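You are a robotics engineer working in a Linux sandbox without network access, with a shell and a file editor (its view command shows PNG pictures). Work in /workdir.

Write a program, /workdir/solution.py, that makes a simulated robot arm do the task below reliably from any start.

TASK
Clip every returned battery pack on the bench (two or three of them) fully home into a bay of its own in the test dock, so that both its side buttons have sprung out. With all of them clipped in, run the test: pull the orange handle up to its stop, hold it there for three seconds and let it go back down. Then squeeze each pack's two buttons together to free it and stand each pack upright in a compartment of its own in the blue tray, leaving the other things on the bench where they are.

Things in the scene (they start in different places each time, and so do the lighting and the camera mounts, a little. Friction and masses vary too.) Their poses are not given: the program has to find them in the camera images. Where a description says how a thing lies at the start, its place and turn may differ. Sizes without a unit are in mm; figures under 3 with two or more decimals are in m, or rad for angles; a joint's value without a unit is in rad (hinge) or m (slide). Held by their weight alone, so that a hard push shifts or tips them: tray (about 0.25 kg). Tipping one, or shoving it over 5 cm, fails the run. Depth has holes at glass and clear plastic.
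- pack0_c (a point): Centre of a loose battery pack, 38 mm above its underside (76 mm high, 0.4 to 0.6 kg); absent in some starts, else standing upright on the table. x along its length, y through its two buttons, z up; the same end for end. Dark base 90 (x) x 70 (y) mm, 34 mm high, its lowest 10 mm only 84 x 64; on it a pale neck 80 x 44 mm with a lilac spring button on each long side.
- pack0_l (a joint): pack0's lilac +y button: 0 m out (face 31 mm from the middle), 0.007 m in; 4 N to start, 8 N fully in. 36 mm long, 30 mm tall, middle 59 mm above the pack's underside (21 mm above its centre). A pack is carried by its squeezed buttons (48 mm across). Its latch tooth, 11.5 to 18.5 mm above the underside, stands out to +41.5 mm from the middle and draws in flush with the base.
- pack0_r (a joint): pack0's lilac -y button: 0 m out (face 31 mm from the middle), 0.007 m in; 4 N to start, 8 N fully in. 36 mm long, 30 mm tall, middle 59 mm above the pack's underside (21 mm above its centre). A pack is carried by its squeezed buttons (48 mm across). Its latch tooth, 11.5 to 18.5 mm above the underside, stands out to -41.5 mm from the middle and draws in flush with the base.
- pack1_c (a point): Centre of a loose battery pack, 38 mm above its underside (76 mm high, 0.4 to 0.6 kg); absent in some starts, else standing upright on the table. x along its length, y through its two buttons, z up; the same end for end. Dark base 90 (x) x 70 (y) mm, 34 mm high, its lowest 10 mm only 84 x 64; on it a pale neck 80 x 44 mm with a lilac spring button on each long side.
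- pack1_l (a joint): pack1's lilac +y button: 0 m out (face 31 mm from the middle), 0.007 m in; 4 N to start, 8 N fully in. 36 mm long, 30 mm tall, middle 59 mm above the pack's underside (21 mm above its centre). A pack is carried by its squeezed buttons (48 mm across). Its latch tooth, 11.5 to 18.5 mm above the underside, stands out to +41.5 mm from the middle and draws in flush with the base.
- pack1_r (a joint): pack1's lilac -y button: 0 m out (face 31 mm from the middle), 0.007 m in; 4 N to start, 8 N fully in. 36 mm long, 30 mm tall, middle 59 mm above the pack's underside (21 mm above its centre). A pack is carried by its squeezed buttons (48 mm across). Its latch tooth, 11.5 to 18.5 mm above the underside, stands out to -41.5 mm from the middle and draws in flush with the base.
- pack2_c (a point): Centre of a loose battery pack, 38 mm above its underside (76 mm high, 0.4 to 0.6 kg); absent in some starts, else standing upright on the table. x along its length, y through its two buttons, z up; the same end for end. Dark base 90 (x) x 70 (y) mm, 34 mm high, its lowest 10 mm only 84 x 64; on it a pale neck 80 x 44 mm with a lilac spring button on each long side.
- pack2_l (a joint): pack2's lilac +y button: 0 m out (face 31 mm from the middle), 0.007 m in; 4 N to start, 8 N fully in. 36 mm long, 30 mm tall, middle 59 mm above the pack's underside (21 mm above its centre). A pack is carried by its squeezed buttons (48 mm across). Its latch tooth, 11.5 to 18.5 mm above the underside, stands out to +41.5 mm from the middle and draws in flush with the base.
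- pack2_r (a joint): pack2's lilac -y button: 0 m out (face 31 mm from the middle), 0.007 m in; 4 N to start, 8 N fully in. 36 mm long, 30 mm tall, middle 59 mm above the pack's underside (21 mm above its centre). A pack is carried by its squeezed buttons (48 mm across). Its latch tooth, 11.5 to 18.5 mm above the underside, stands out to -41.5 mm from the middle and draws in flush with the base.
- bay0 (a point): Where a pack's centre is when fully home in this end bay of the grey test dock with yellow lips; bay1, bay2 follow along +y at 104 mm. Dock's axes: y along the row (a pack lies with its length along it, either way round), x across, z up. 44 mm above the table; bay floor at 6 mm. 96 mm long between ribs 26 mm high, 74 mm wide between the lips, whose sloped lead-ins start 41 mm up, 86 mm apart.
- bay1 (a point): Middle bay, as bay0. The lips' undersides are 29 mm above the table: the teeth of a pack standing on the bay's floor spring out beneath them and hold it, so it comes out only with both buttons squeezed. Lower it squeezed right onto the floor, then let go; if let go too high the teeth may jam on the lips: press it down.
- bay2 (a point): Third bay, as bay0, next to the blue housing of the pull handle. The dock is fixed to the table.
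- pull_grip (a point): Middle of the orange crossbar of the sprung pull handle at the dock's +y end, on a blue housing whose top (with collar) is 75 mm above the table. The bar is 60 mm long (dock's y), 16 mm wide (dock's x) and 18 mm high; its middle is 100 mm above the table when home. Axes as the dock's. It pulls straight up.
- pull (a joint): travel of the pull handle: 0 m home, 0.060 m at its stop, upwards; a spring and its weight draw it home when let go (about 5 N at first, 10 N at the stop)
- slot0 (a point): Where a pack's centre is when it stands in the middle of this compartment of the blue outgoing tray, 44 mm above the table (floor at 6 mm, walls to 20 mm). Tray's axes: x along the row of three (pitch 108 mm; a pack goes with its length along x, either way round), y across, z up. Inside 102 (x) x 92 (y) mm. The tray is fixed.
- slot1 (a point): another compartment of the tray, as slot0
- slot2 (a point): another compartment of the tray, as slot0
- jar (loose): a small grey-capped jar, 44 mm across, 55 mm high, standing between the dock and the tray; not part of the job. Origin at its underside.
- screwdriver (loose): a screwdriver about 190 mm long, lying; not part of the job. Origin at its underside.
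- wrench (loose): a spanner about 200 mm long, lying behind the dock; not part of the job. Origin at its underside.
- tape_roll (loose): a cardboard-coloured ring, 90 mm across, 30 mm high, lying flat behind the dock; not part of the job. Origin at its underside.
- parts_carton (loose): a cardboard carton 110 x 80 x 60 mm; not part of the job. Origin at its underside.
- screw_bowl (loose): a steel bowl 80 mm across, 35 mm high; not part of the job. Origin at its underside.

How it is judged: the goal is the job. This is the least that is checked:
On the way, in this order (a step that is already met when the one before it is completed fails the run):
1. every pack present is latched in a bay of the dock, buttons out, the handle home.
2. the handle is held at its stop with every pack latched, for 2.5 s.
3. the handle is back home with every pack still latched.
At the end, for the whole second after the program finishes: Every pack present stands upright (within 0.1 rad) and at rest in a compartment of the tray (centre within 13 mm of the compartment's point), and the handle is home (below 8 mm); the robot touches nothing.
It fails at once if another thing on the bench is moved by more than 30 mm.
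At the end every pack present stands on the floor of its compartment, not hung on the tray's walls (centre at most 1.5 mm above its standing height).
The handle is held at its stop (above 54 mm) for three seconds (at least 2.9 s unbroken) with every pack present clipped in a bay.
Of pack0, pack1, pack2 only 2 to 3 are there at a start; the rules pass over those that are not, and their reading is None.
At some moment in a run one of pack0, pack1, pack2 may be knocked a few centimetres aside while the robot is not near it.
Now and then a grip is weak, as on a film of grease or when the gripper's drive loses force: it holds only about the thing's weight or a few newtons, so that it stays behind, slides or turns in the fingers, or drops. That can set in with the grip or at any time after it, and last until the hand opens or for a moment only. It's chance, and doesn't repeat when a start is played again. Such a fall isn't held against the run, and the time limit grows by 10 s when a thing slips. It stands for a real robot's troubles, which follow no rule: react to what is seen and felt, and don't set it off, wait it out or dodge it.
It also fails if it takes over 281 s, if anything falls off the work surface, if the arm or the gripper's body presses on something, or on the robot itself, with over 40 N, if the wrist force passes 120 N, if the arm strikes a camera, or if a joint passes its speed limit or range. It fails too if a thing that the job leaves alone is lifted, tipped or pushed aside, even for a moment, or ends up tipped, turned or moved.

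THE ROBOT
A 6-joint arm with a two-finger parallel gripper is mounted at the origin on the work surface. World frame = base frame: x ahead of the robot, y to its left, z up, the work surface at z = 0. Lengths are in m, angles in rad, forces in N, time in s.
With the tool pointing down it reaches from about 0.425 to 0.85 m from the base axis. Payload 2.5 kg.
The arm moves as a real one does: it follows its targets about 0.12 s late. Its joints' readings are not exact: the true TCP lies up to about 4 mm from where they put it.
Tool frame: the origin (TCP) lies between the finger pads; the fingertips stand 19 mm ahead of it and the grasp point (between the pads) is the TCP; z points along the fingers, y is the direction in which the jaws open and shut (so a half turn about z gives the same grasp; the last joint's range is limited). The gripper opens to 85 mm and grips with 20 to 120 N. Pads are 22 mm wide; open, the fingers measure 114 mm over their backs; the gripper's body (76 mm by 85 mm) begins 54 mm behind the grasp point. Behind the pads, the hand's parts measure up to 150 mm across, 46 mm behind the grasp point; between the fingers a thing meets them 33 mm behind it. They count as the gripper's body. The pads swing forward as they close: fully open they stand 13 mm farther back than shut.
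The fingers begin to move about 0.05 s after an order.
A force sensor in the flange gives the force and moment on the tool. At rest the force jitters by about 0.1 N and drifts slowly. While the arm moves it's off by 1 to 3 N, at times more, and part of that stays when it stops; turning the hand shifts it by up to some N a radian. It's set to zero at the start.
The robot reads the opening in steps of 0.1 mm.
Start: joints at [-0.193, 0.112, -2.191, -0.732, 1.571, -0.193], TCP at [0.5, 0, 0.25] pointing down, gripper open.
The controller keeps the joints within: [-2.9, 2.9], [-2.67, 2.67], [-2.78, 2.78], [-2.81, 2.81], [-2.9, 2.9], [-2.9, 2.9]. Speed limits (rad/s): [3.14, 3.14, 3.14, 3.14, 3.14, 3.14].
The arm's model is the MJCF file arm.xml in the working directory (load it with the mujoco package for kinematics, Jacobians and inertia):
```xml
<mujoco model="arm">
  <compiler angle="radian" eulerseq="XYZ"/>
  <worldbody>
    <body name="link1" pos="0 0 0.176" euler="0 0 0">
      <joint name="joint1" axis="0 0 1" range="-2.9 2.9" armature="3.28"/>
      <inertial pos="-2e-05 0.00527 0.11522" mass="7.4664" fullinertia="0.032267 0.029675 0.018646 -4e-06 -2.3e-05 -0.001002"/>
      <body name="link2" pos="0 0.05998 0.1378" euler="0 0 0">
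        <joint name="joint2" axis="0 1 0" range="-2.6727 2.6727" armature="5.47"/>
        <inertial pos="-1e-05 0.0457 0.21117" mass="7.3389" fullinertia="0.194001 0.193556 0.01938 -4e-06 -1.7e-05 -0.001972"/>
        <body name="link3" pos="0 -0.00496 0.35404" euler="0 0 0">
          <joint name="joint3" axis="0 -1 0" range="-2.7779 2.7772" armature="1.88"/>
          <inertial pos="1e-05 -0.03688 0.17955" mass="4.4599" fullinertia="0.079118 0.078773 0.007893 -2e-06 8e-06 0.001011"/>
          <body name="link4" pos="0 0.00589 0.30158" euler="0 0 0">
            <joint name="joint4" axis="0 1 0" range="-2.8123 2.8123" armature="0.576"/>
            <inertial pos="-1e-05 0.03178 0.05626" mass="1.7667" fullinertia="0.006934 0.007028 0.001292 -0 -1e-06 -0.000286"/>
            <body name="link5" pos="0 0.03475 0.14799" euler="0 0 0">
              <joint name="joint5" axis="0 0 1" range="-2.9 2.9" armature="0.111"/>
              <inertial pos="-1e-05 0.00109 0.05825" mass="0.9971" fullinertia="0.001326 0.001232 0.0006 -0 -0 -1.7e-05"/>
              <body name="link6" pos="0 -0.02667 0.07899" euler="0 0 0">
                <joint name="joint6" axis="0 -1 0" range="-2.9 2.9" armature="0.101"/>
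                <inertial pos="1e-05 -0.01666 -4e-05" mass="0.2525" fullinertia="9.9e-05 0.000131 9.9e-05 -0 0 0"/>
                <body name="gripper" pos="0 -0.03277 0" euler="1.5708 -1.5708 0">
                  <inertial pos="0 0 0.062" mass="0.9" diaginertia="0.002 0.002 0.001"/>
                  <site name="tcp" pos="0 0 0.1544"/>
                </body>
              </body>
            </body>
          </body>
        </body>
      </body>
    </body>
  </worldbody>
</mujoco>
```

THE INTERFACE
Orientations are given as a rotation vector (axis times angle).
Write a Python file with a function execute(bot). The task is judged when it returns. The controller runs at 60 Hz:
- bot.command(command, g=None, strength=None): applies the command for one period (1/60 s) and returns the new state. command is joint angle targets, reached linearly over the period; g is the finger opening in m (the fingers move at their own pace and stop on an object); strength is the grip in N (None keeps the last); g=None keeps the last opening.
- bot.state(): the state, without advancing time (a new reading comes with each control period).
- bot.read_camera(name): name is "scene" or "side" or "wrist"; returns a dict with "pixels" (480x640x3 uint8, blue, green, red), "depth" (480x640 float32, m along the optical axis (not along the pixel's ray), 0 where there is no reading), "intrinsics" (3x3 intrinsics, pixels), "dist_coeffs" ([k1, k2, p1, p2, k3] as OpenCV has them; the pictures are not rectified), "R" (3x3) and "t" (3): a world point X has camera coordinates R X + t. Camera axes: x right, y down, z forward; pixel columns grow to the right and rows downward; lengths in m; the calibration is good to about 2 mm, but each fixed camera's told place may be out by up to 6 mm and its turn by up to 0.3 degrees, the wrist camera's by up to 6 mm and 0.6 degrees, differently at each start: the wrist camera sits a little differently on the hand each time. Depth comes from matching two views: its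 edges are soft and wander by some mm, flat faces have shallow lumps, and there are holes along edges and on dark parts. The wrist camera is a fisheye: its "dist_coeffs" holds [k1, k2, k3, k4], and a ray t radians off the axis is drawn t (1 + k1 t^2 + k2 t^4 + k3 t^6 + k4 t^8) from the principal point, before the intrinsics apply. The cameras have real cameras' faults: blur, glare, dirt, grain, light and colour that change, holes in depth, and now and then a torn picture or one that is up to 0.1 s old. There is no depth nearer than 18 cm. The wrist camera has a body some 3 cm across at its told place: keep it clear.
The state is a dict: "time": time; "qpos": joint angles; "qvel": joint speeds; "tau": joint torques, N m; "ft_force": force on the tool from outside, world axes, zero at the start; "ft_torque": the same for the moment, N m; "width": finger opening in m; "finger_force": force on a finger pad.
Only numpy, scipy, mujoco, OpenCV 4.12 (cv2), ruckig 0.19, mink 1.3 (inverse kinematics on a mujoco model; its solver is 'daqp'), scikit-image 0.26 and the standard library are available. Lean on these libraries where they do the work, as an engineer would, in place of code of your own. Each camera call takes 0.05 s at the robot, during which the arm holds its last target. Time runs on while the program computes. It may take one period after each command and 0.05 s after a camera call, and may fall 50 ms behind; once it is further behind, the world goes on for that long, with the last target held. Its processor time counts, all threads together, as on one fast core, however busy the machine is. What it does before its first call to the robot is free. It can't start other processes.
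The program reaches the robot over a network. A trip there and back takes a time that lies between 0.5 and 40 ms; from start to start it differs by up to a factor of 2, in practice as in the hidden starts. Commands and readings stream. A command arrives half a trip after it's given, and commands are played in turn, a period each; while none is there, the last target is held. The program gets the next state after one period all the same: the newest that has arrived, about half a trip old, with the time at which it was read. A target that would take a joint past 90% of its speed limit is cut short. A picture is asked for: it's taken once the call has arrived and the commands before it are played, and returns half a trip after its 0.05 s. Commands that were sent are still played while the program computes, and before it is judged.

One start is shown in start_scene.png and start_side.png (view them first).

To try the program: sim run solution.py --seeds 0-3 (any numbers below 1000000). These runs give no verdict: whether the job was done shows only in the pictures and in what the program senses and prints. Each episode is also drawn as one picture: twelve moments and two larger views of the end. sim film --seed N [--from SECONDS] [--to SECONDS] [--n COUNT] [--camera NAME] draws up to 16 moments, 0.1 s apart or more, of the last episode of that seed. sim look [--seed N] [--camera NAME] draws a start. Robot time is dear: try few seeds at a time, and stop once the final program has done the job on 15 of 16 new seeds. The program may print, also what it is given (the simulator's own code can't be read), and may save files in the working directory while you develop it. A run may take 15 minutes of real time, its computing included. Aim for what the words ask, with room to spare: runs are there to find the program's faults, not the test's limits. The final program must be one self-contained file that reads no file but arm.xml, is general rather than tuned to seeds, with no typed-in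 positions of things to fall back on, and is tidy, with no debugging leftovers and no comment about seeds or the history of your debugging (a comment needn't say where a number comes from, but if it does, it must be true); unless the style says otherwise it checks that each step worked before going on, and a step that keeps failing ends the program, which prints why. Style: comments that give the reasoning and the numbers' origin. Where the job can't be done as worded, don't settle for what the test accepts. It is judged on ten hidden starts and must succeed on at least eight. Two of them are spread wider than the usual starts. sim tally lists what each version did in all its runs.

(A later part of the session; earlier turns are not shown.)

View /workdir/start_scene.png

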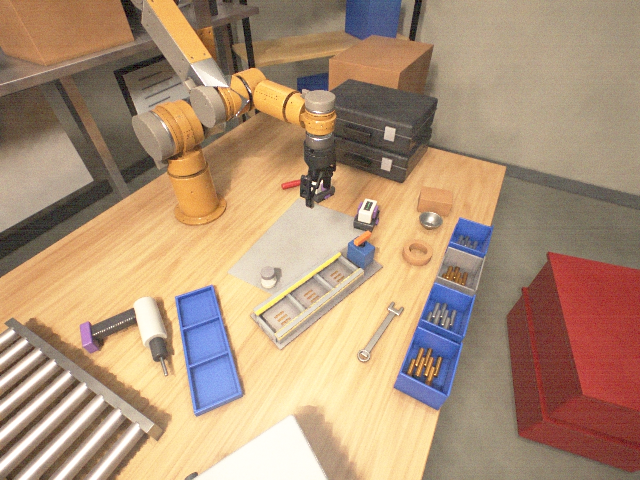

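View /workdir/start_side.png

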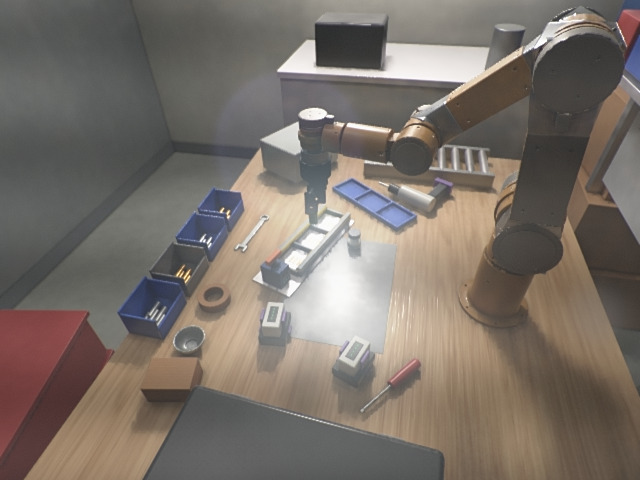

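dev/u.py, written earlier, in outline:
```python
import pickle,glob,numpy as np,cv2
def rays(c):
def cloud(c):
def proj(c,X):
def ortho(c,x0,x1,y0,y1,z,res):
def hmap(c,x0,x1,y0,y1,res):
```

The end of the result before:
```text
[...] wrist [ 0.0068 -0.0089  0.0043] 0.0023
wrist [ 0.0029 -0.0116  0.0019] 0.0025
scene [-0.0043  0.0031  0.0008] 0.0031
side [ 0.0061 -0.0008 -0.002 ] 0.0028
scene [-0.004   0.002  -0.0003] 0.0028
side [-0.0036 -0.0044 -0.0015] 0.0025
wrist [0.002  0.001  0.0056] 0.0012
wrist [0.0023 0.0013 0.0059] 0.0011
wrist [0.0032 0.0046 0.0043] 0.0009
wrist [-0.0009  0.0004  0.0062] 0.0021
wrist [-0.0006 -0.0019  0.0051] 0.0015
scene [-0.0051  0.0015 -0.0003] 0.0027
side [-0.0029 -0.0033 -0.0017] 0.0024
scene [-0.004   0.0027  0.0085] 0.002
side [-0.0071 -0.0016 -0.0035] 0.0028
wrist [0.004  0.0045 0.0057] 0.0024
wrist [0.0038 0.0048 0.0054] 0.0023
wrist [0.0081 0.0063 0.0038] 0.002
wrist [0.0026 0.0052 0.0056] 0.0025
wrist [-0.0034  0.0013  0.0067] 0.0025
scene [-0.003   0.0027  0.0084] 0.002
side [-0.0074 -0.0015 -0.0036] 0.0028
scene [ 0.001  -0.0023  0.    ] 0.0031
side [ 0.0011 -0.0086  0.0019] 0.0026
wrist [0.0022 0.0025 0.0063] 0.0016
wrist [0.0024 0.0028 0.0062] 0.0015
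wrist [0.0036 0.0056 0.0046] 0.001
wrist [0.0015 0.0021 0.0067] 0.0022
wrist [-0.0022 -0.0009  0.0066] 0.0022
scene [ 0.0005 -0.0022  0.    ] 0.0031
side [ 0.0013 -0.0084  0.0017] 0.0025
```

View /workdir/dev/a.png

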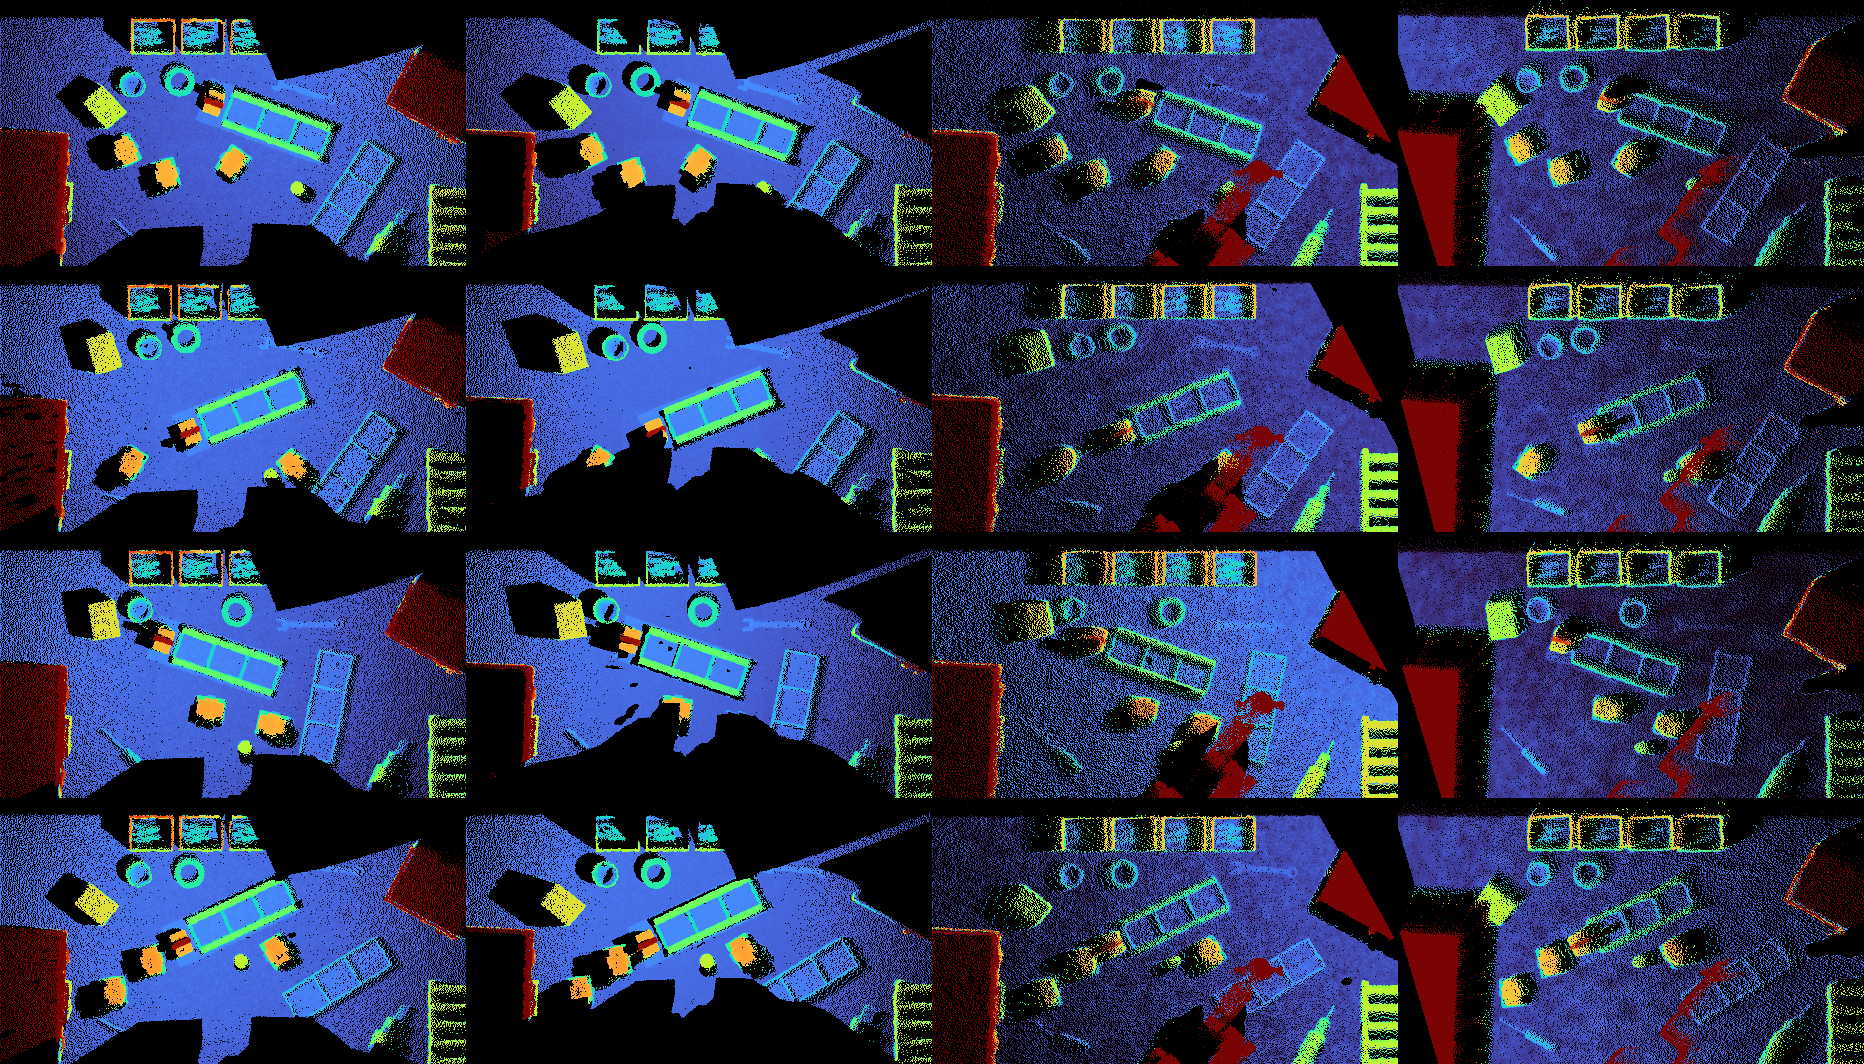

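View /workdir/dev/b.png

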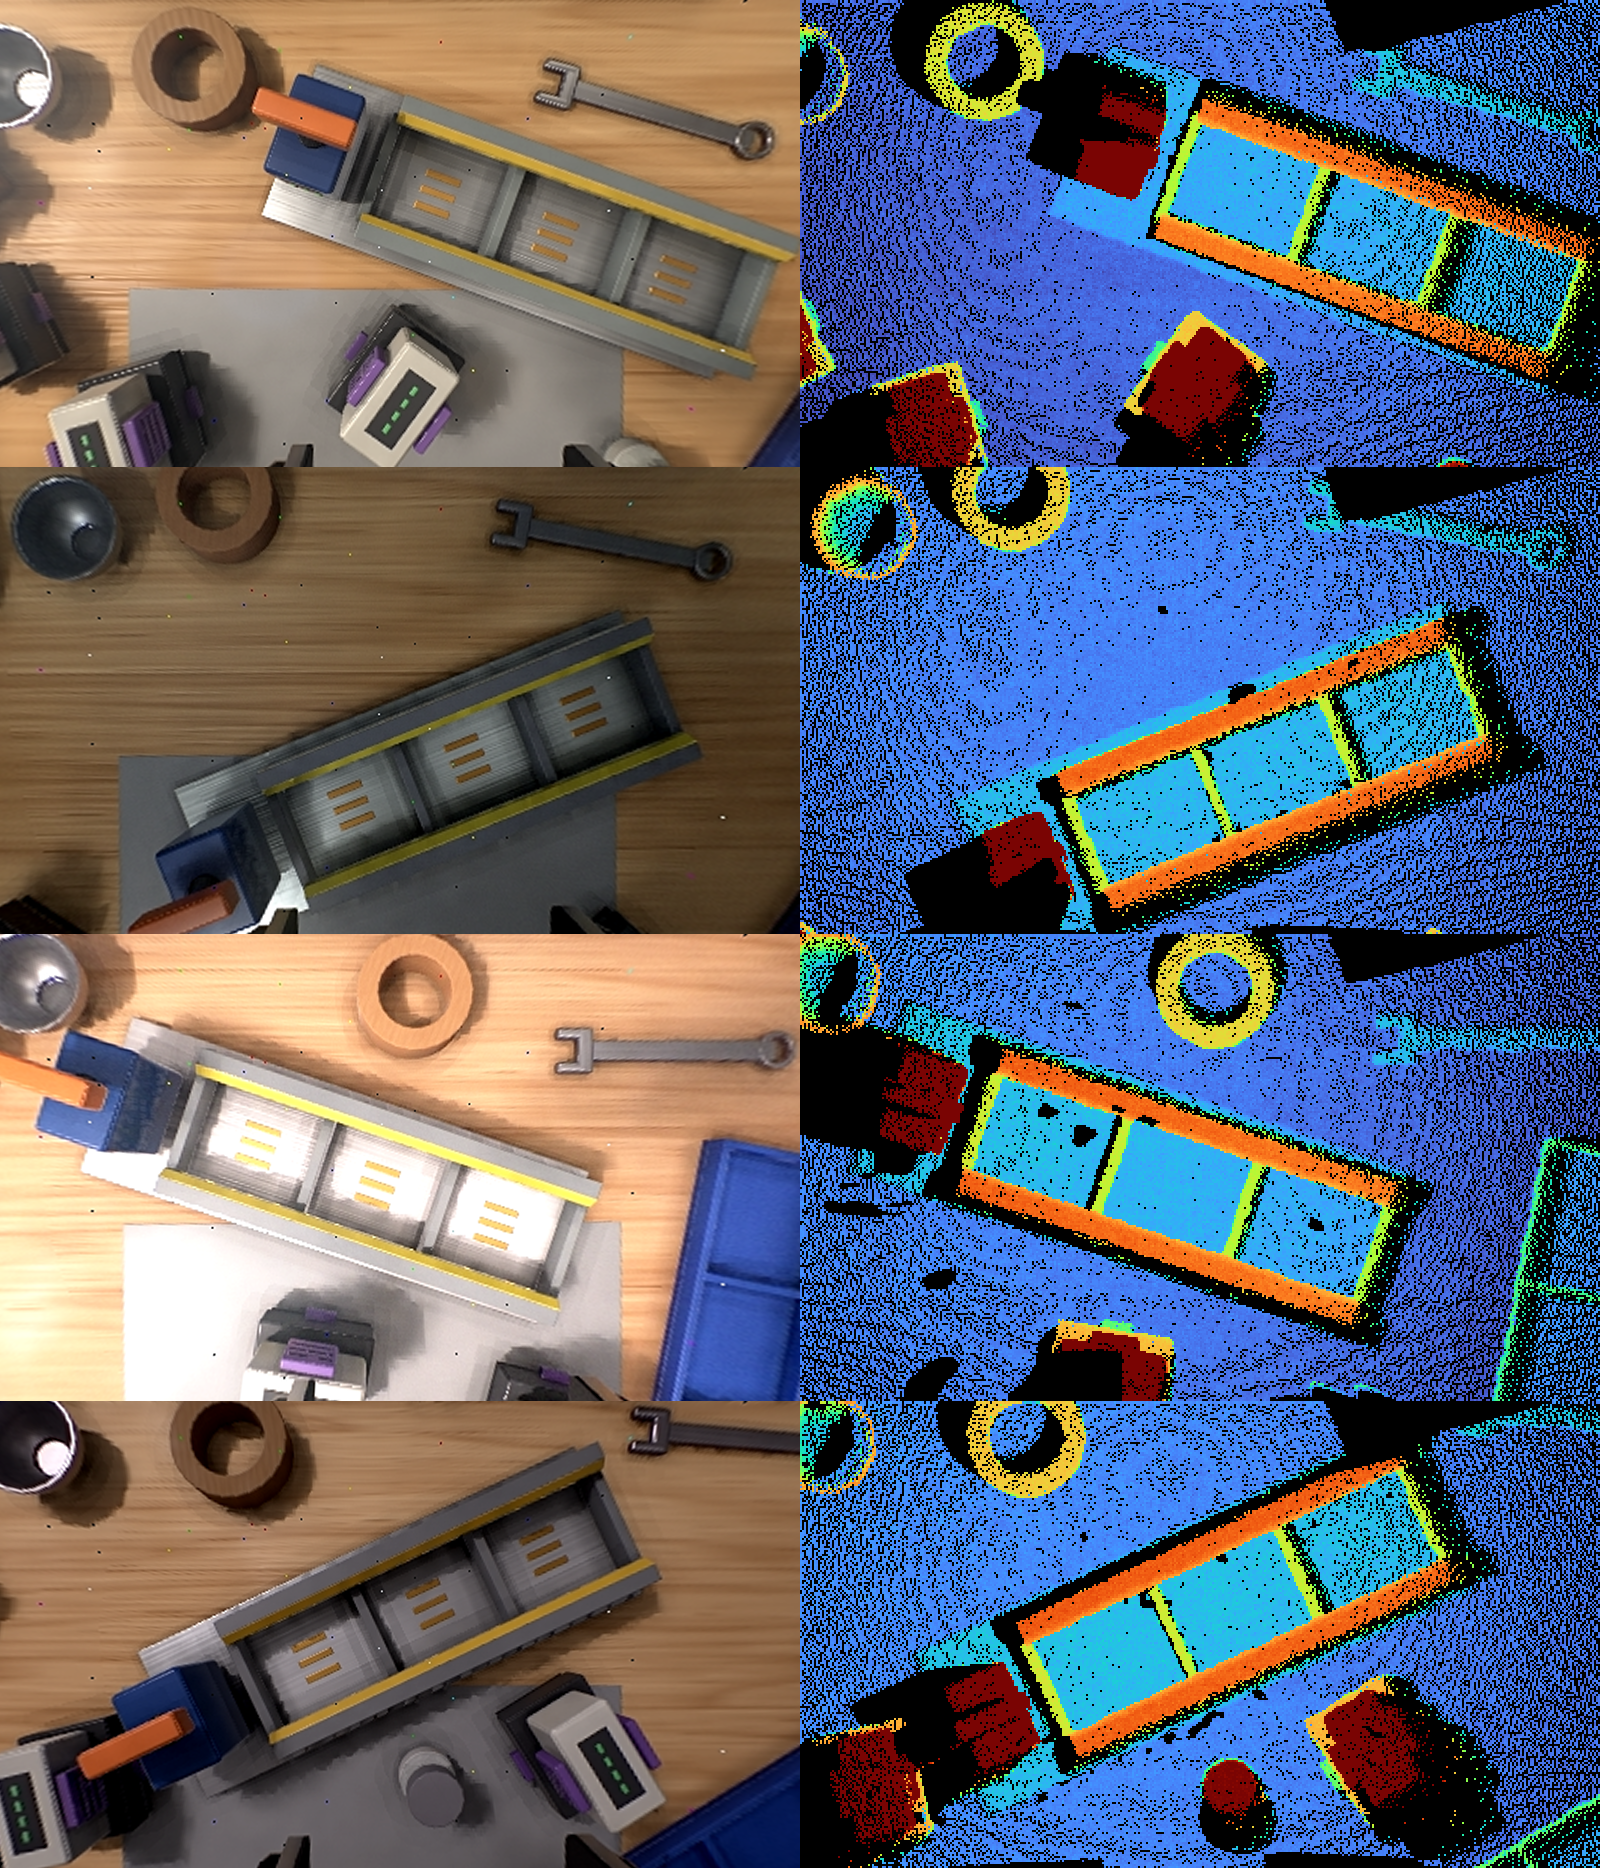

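```bash
cd /workdir; cat > dev/v3.py <<'E'
from u import *
from scipy.optimize import minimize
from scipy.ndimage import map_coordinates as mc, gaussian_filter as gf
def T(p,L):
    c,s=np.cos(p[2]),np.sin(p[2]); return np.stack([p[0]+c*L[...,0]-s*L[...,1],p[1]+s*L[...,0]+c*L[...,1],L[...,2]],-1)
def lortho(c,p,hx,hy,z,res):
    X,Y=np.meshgrid(np.arange(-hx,hx,res)+res/2,np.arange(-hy,hy,res)+res/2,indexing='ij')
    uv=proj(c,T(p,np.stack([X,Y,0*X+z],-1))).astype('f4')
    return cv2.remap(c['pixels'],uv[...,0],uv[...,1],cv2.INTER_CUBIC)
def grid(im,hx,hy,res):
    im=im.copy()
    for v in np.arange(-.3,.3,.01):
        L=14 if abs(round(v*100))%5==0 else 6
        j=int(round((v+hy)/res)); i=int(round((v+hx)/res))
        if 0<=j<im.shape[1]: im[:L,j]=(0,0,255)
        if 0<=i<im.shape[0]: im[i,:L]=(0,0,255)
    return im
def loc(c,p,hx,hy,res,z0):
    P=cloud(c)[c['depth']>0]; cs,s=np.cos(p[2]),np.sin(p[2]); d=P[:,:2]-p[:2]
    return np.c_[cs*d[:,0]+s*d[:,1],-s*d[:,0]+cs*d[:,1],P[:,2]-z0]
if __name__=='__main__':
  rows=[]
  for o,z0 in zip(caps,[.0045,.0056,.0056,.0063]):
    c=o[5];P=cloud(c)[c['depth']>0];Q=P[(abs(P[:,2]-z0-.041)<.003)&(P[:,0]>.5)&(P[:,0]<.78)&(abs(P[:,1])<.3)]
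    M=np.zeros((500,500),'u1');M[(Q[:,0]/.002).astype(int),(Q[:,1]/.002+250).astype(int)]=1
    M=cv2.morphologyEx(cv2.morphologyEx(M,cv2.MORPH_CLOSE,np.ones((3,3))),cv2.MORPH_OPEN,np.ones((3,3)))
    n,lab,st,_=cv2.connectedComponentsWithStats(M);k=np.argsort(-st[1:,4])[:2]+1
    r=cv2.minAreaRect(np.argwhere(np.isin(lab,k)).astype('f4'));print(r)
    a=np.radians(r[2])+(0 if r[1][0]<r[1][1] else np.pi/2);a=(a+np.pi/2)%np.pi-np.pi/2
    p=np.array([r[0][0]*.002+.001,(r[0][1]-250)*.002+.001,a])
    rows.append(np.hstack([grid(lortho(c,p,.07,.26,z0+z,.0005),.07,.26,.0005) for z in(.006,.041)]))
    L=loc(c,p,0,0,0,z0)
    s=L[(abs(L[:,1])<.13)];print('x prof',[(x,round(np.median(s[abs(s[:,0]*1000-x)<1,2])*1000)) for x in range(-64,66,2) if (abs(s[:,0]*1000-x)<1).any()])
    s=L[(L[:,2]>.104)&(L[:,2]<.115)&(abs(L[:,0])<.03)&(abs(L[:,1]-.2)<.08)];print('bar',np.percentile(s,[2,50,98],axis=0))
    s=L[(L[:,2]>.064)&(L[:,2]<.078)&(abs(L[:,0])<.05)&(abs(L[:,1]-.2)<.05)];print('housing',np.percentile(s,[2,50,98],axis=0))
    c=o[7];P=cloud(c)[c['depth']>0];s=P[(P[:,1]>.45)&(P[:,1]<.6)&(P[:,0]>.3)&(P[:,0]<.6)&(P[:,2]>.1)];print('cases',np.percentile(s,[1,50,99],axis=0))
  cv2.imwrite('dev/a.png',np.vstack(rows))
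  c=caps[0][4]; cv2.imwrite('dev/b.png',np.hstack([cv2.resize(c['pixels'][130:330,190:400],None,fx=4,fy=4,interpolation=cv2.INTER_CUBIC),cv2.resize(caps[0][6]['pixels'][165:365,280:500],None,fx=4,fy=4,interpolation=cv2.INTER_CUBIC)]))
E
python dev/v3.py
```

View /workdir/dev/a.png

View /workdir/dev/b.png

```text
((310.4189453125, 184.0784454345703), (156.00892639160156, 56.34737014770508), 69.90476989746094)
x prof [(-64, 5), (-62, 5), (-60, 5), (-58, 5), (-56, 40), (-54, 40), (-52, 40), (-50, 40), (-48, 40), (-46, 40), (-44, 40), (-42, 39), (-40, 37), (-38, 34), (-36, 23), (-34, 7), (-32, 5), (-30, 5), (-28, 5), (-26, 5), (-24, 5), (-22, 5), (-20, 5), (-18, 6), (-16, 6), (-14, 6), (-12, 6), (-10, 6), (-8, 5), (-6, 5), (-4, 6), (-2, 6), (0, 6), (2, 6), (4, 6), (6, 6), (8, 6), (10, 6), (12, 6), (14, 6), (16, 6), (18, 6), (20, 6), (22, 6), (24, 6), (26, 6), (28, 6), (30, 6), (32, 6), (34, 6), (36, 7), (38, 34), (40, 37), (42, 39), (44, 41), (46, 41), (48, 41), (50, 41), (52, 41), (54, 40), (56, 38), (58, 33), (60, 30), (62, 24), (64, 20)]
bar [[-0.0084  0.1742  0.1044]
 [-0.0035  0.1924  0.1072]
 [ 0.0054  0.2269  0.1089]]
housing [[-0.0342  0.1786  0.0664]
 [-0.0135  0.2011  0.0706]
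 [ 0.0314  0.2254  0.074 ]]
cases [[0.3046 0.503  0.1021]
 [0.4669 0.5222 0.1938]
 [0.5965 0.597  0.2479]]
((287.75860595703125, 221.10345458984375), (56.8227653503418, 155.24130249023438), 21.801410675048828)
x prof [(-64, 22), (-62, 26), (-60, 29), (-58, 33), (-56, 36), (-54, 39), (-52, 40), (-50, 40), (-48, 40), (-46, 40), (-44, 40), (-42, 38), (-40, 36), (-38, 34), (-36, 26), (-34, 5), (-32, 5), (-30, 5), (-28, 5), (-26, 5), (-24, 5), (-22, 5), (-20, 5), (-18, 5), (-16, 5), (-14, 5), (-12, 5), (-10, 5), (-8, 5), (-6, 5), (-4, 5), (-2, 5), (0, 6), (2, 5), (4, 5), (6, 5), (8, 5), (10, 5), (12, 5), (14, 6), (16, 6), (18, 5), (20, 5), (22, 5), (24, 5), (26, 5), (28, 5), (30, 5), (32, 8), (34, 15), (36, 27), (38, 34), (40, 37), (42, 39), (44, 40), (46, 40), (48, 40), (50, 40), (52, 40), (54, 40), (56, 30), (58, 6), (60, 5), (62, 5), (64, 5)]
bar [[-0.0046  0.1713  0.1045]
 [ 0.003   0.2011  0.1075]
 [ 0.0076  0.2279  0.1089]]
housing [[-0.0202  0.1759  0.0649]
 [ 0.0169  0.1926  0.0708]
 [ 0.0342  0.2225  0.0745]]
cases [[0.303  0.4968 0.1024]
 [0.4668 0.5177 0.1914]
 [0.5982 0.5965 0.2435]]
((304.7330017089844, 258.2501220703125), (155.61488342285156, 56.726078033447266), 71.17529296875)
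x prof [(-64, 14), (-62, 22), (-60, 24), (-58, 30), (-56, 39), (-54, 40), (-52, 40), (-50, 40), (-48, 40), (-46, 40), (-44, 40), (-42, 39), (-40, 37), (-38, 30), (-36, 5), (-34, 5), (-32, 5), (-30, 5), (-28, 5), (-26, 5), (-24, 5), (-22, 5), (-20, 5), (-18, 5), (-16, 5), (-14, 5), (-12, 5), (-10, 5), (-8, 5), (-6, 5), (-4, 5), (-2, 5), (0, 5), (2, 5), (4, 5), (6, 5), (8, 5), (10, 5), (12, 5), (14, 5), (16, 5), (18, 5), (20, 5), (22, 5), (24, 5), (26, 5), (28, 5), (30, 5), (32, 5), (34, 5), (36, 5), (38, 33), (40, 37), (42, 39), (44, 40), (46, 40), (48, 40), (50, 40), (52, 40), (54, 40), (56, 37), (58, 29), (60, 19), (62, 9), (64, 5)]
bar [[-0.0076  0.1718  0.105 ]
 [-0.0006  0.1937  0.1093]
 [ 0.0068  0.2267  0.1109]]
housing [[-0.0331  0.1762  0.065 ]
 [ 0.0041  0.1921  0.0722]
 [ 0.0326  0.2229  0.0746]]
cases [[0.3034 0.4939 0.1023]
 [0.4667 0.5152 0.1993]
 [0.598  0.5966 0.2554]]
((324.33282470703125, 236.5343475341797), (56.89386749267578, 155.63047790527344), 25.253162384033203)
x prof [(-64, 6), (-62, 13), (-60, 21), (-58, 29), (-56, 36), (-54, 40), (-52, 40), (-50, 40), (-48, 40), (-46, 40), (-44, 40), (-42, 39), (-40, 37), (-38, 34), (-36, 6), (-34, 5), (-32, 5), (-30, 5), (-28, 5), (-26, 5), (-24, 5), (-22, 5), (-20, 5), (-18, 5), (-16, 5), (-14, 6), (-12, 5), (-10, 5), (-8, 5), (-6, 5), (-4, 5), (-2, 6), (0, 6), (2, 5), (4, 5), (6, 5), (8, 5), (10, 5), (12, 6), (14, 6), (16, 6), (18, 5), (20, 5), (22, 5), (24, 5), (26, 5), (28, 5), (30, 6), (32, 5), (34, 6), (36, 6), (38, 30), (40, 37), (42, 39), (44, 40), (46, 40), (48, 40), (50, 41), (52, 41), (54, 40), (56, 40), (58, 32), (62, 18), (64, 10)]
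bar [[-0.0071  0.1719  0.1048]
 [ 0.      0.1974  0.1082]
 [ 0.0071  0.228   0.1097]]
housing [[-0.0325  0.1766  0.0654]
 [-0.0012  0.1946  0.0714]
 [ 0.0333  0.2231  0.0735]]
cases [[0.3042 0.4967 0.1026]
 [0.4665 0.5175 0.1916]
 [0.5952 0.5969 0.2409]]
```

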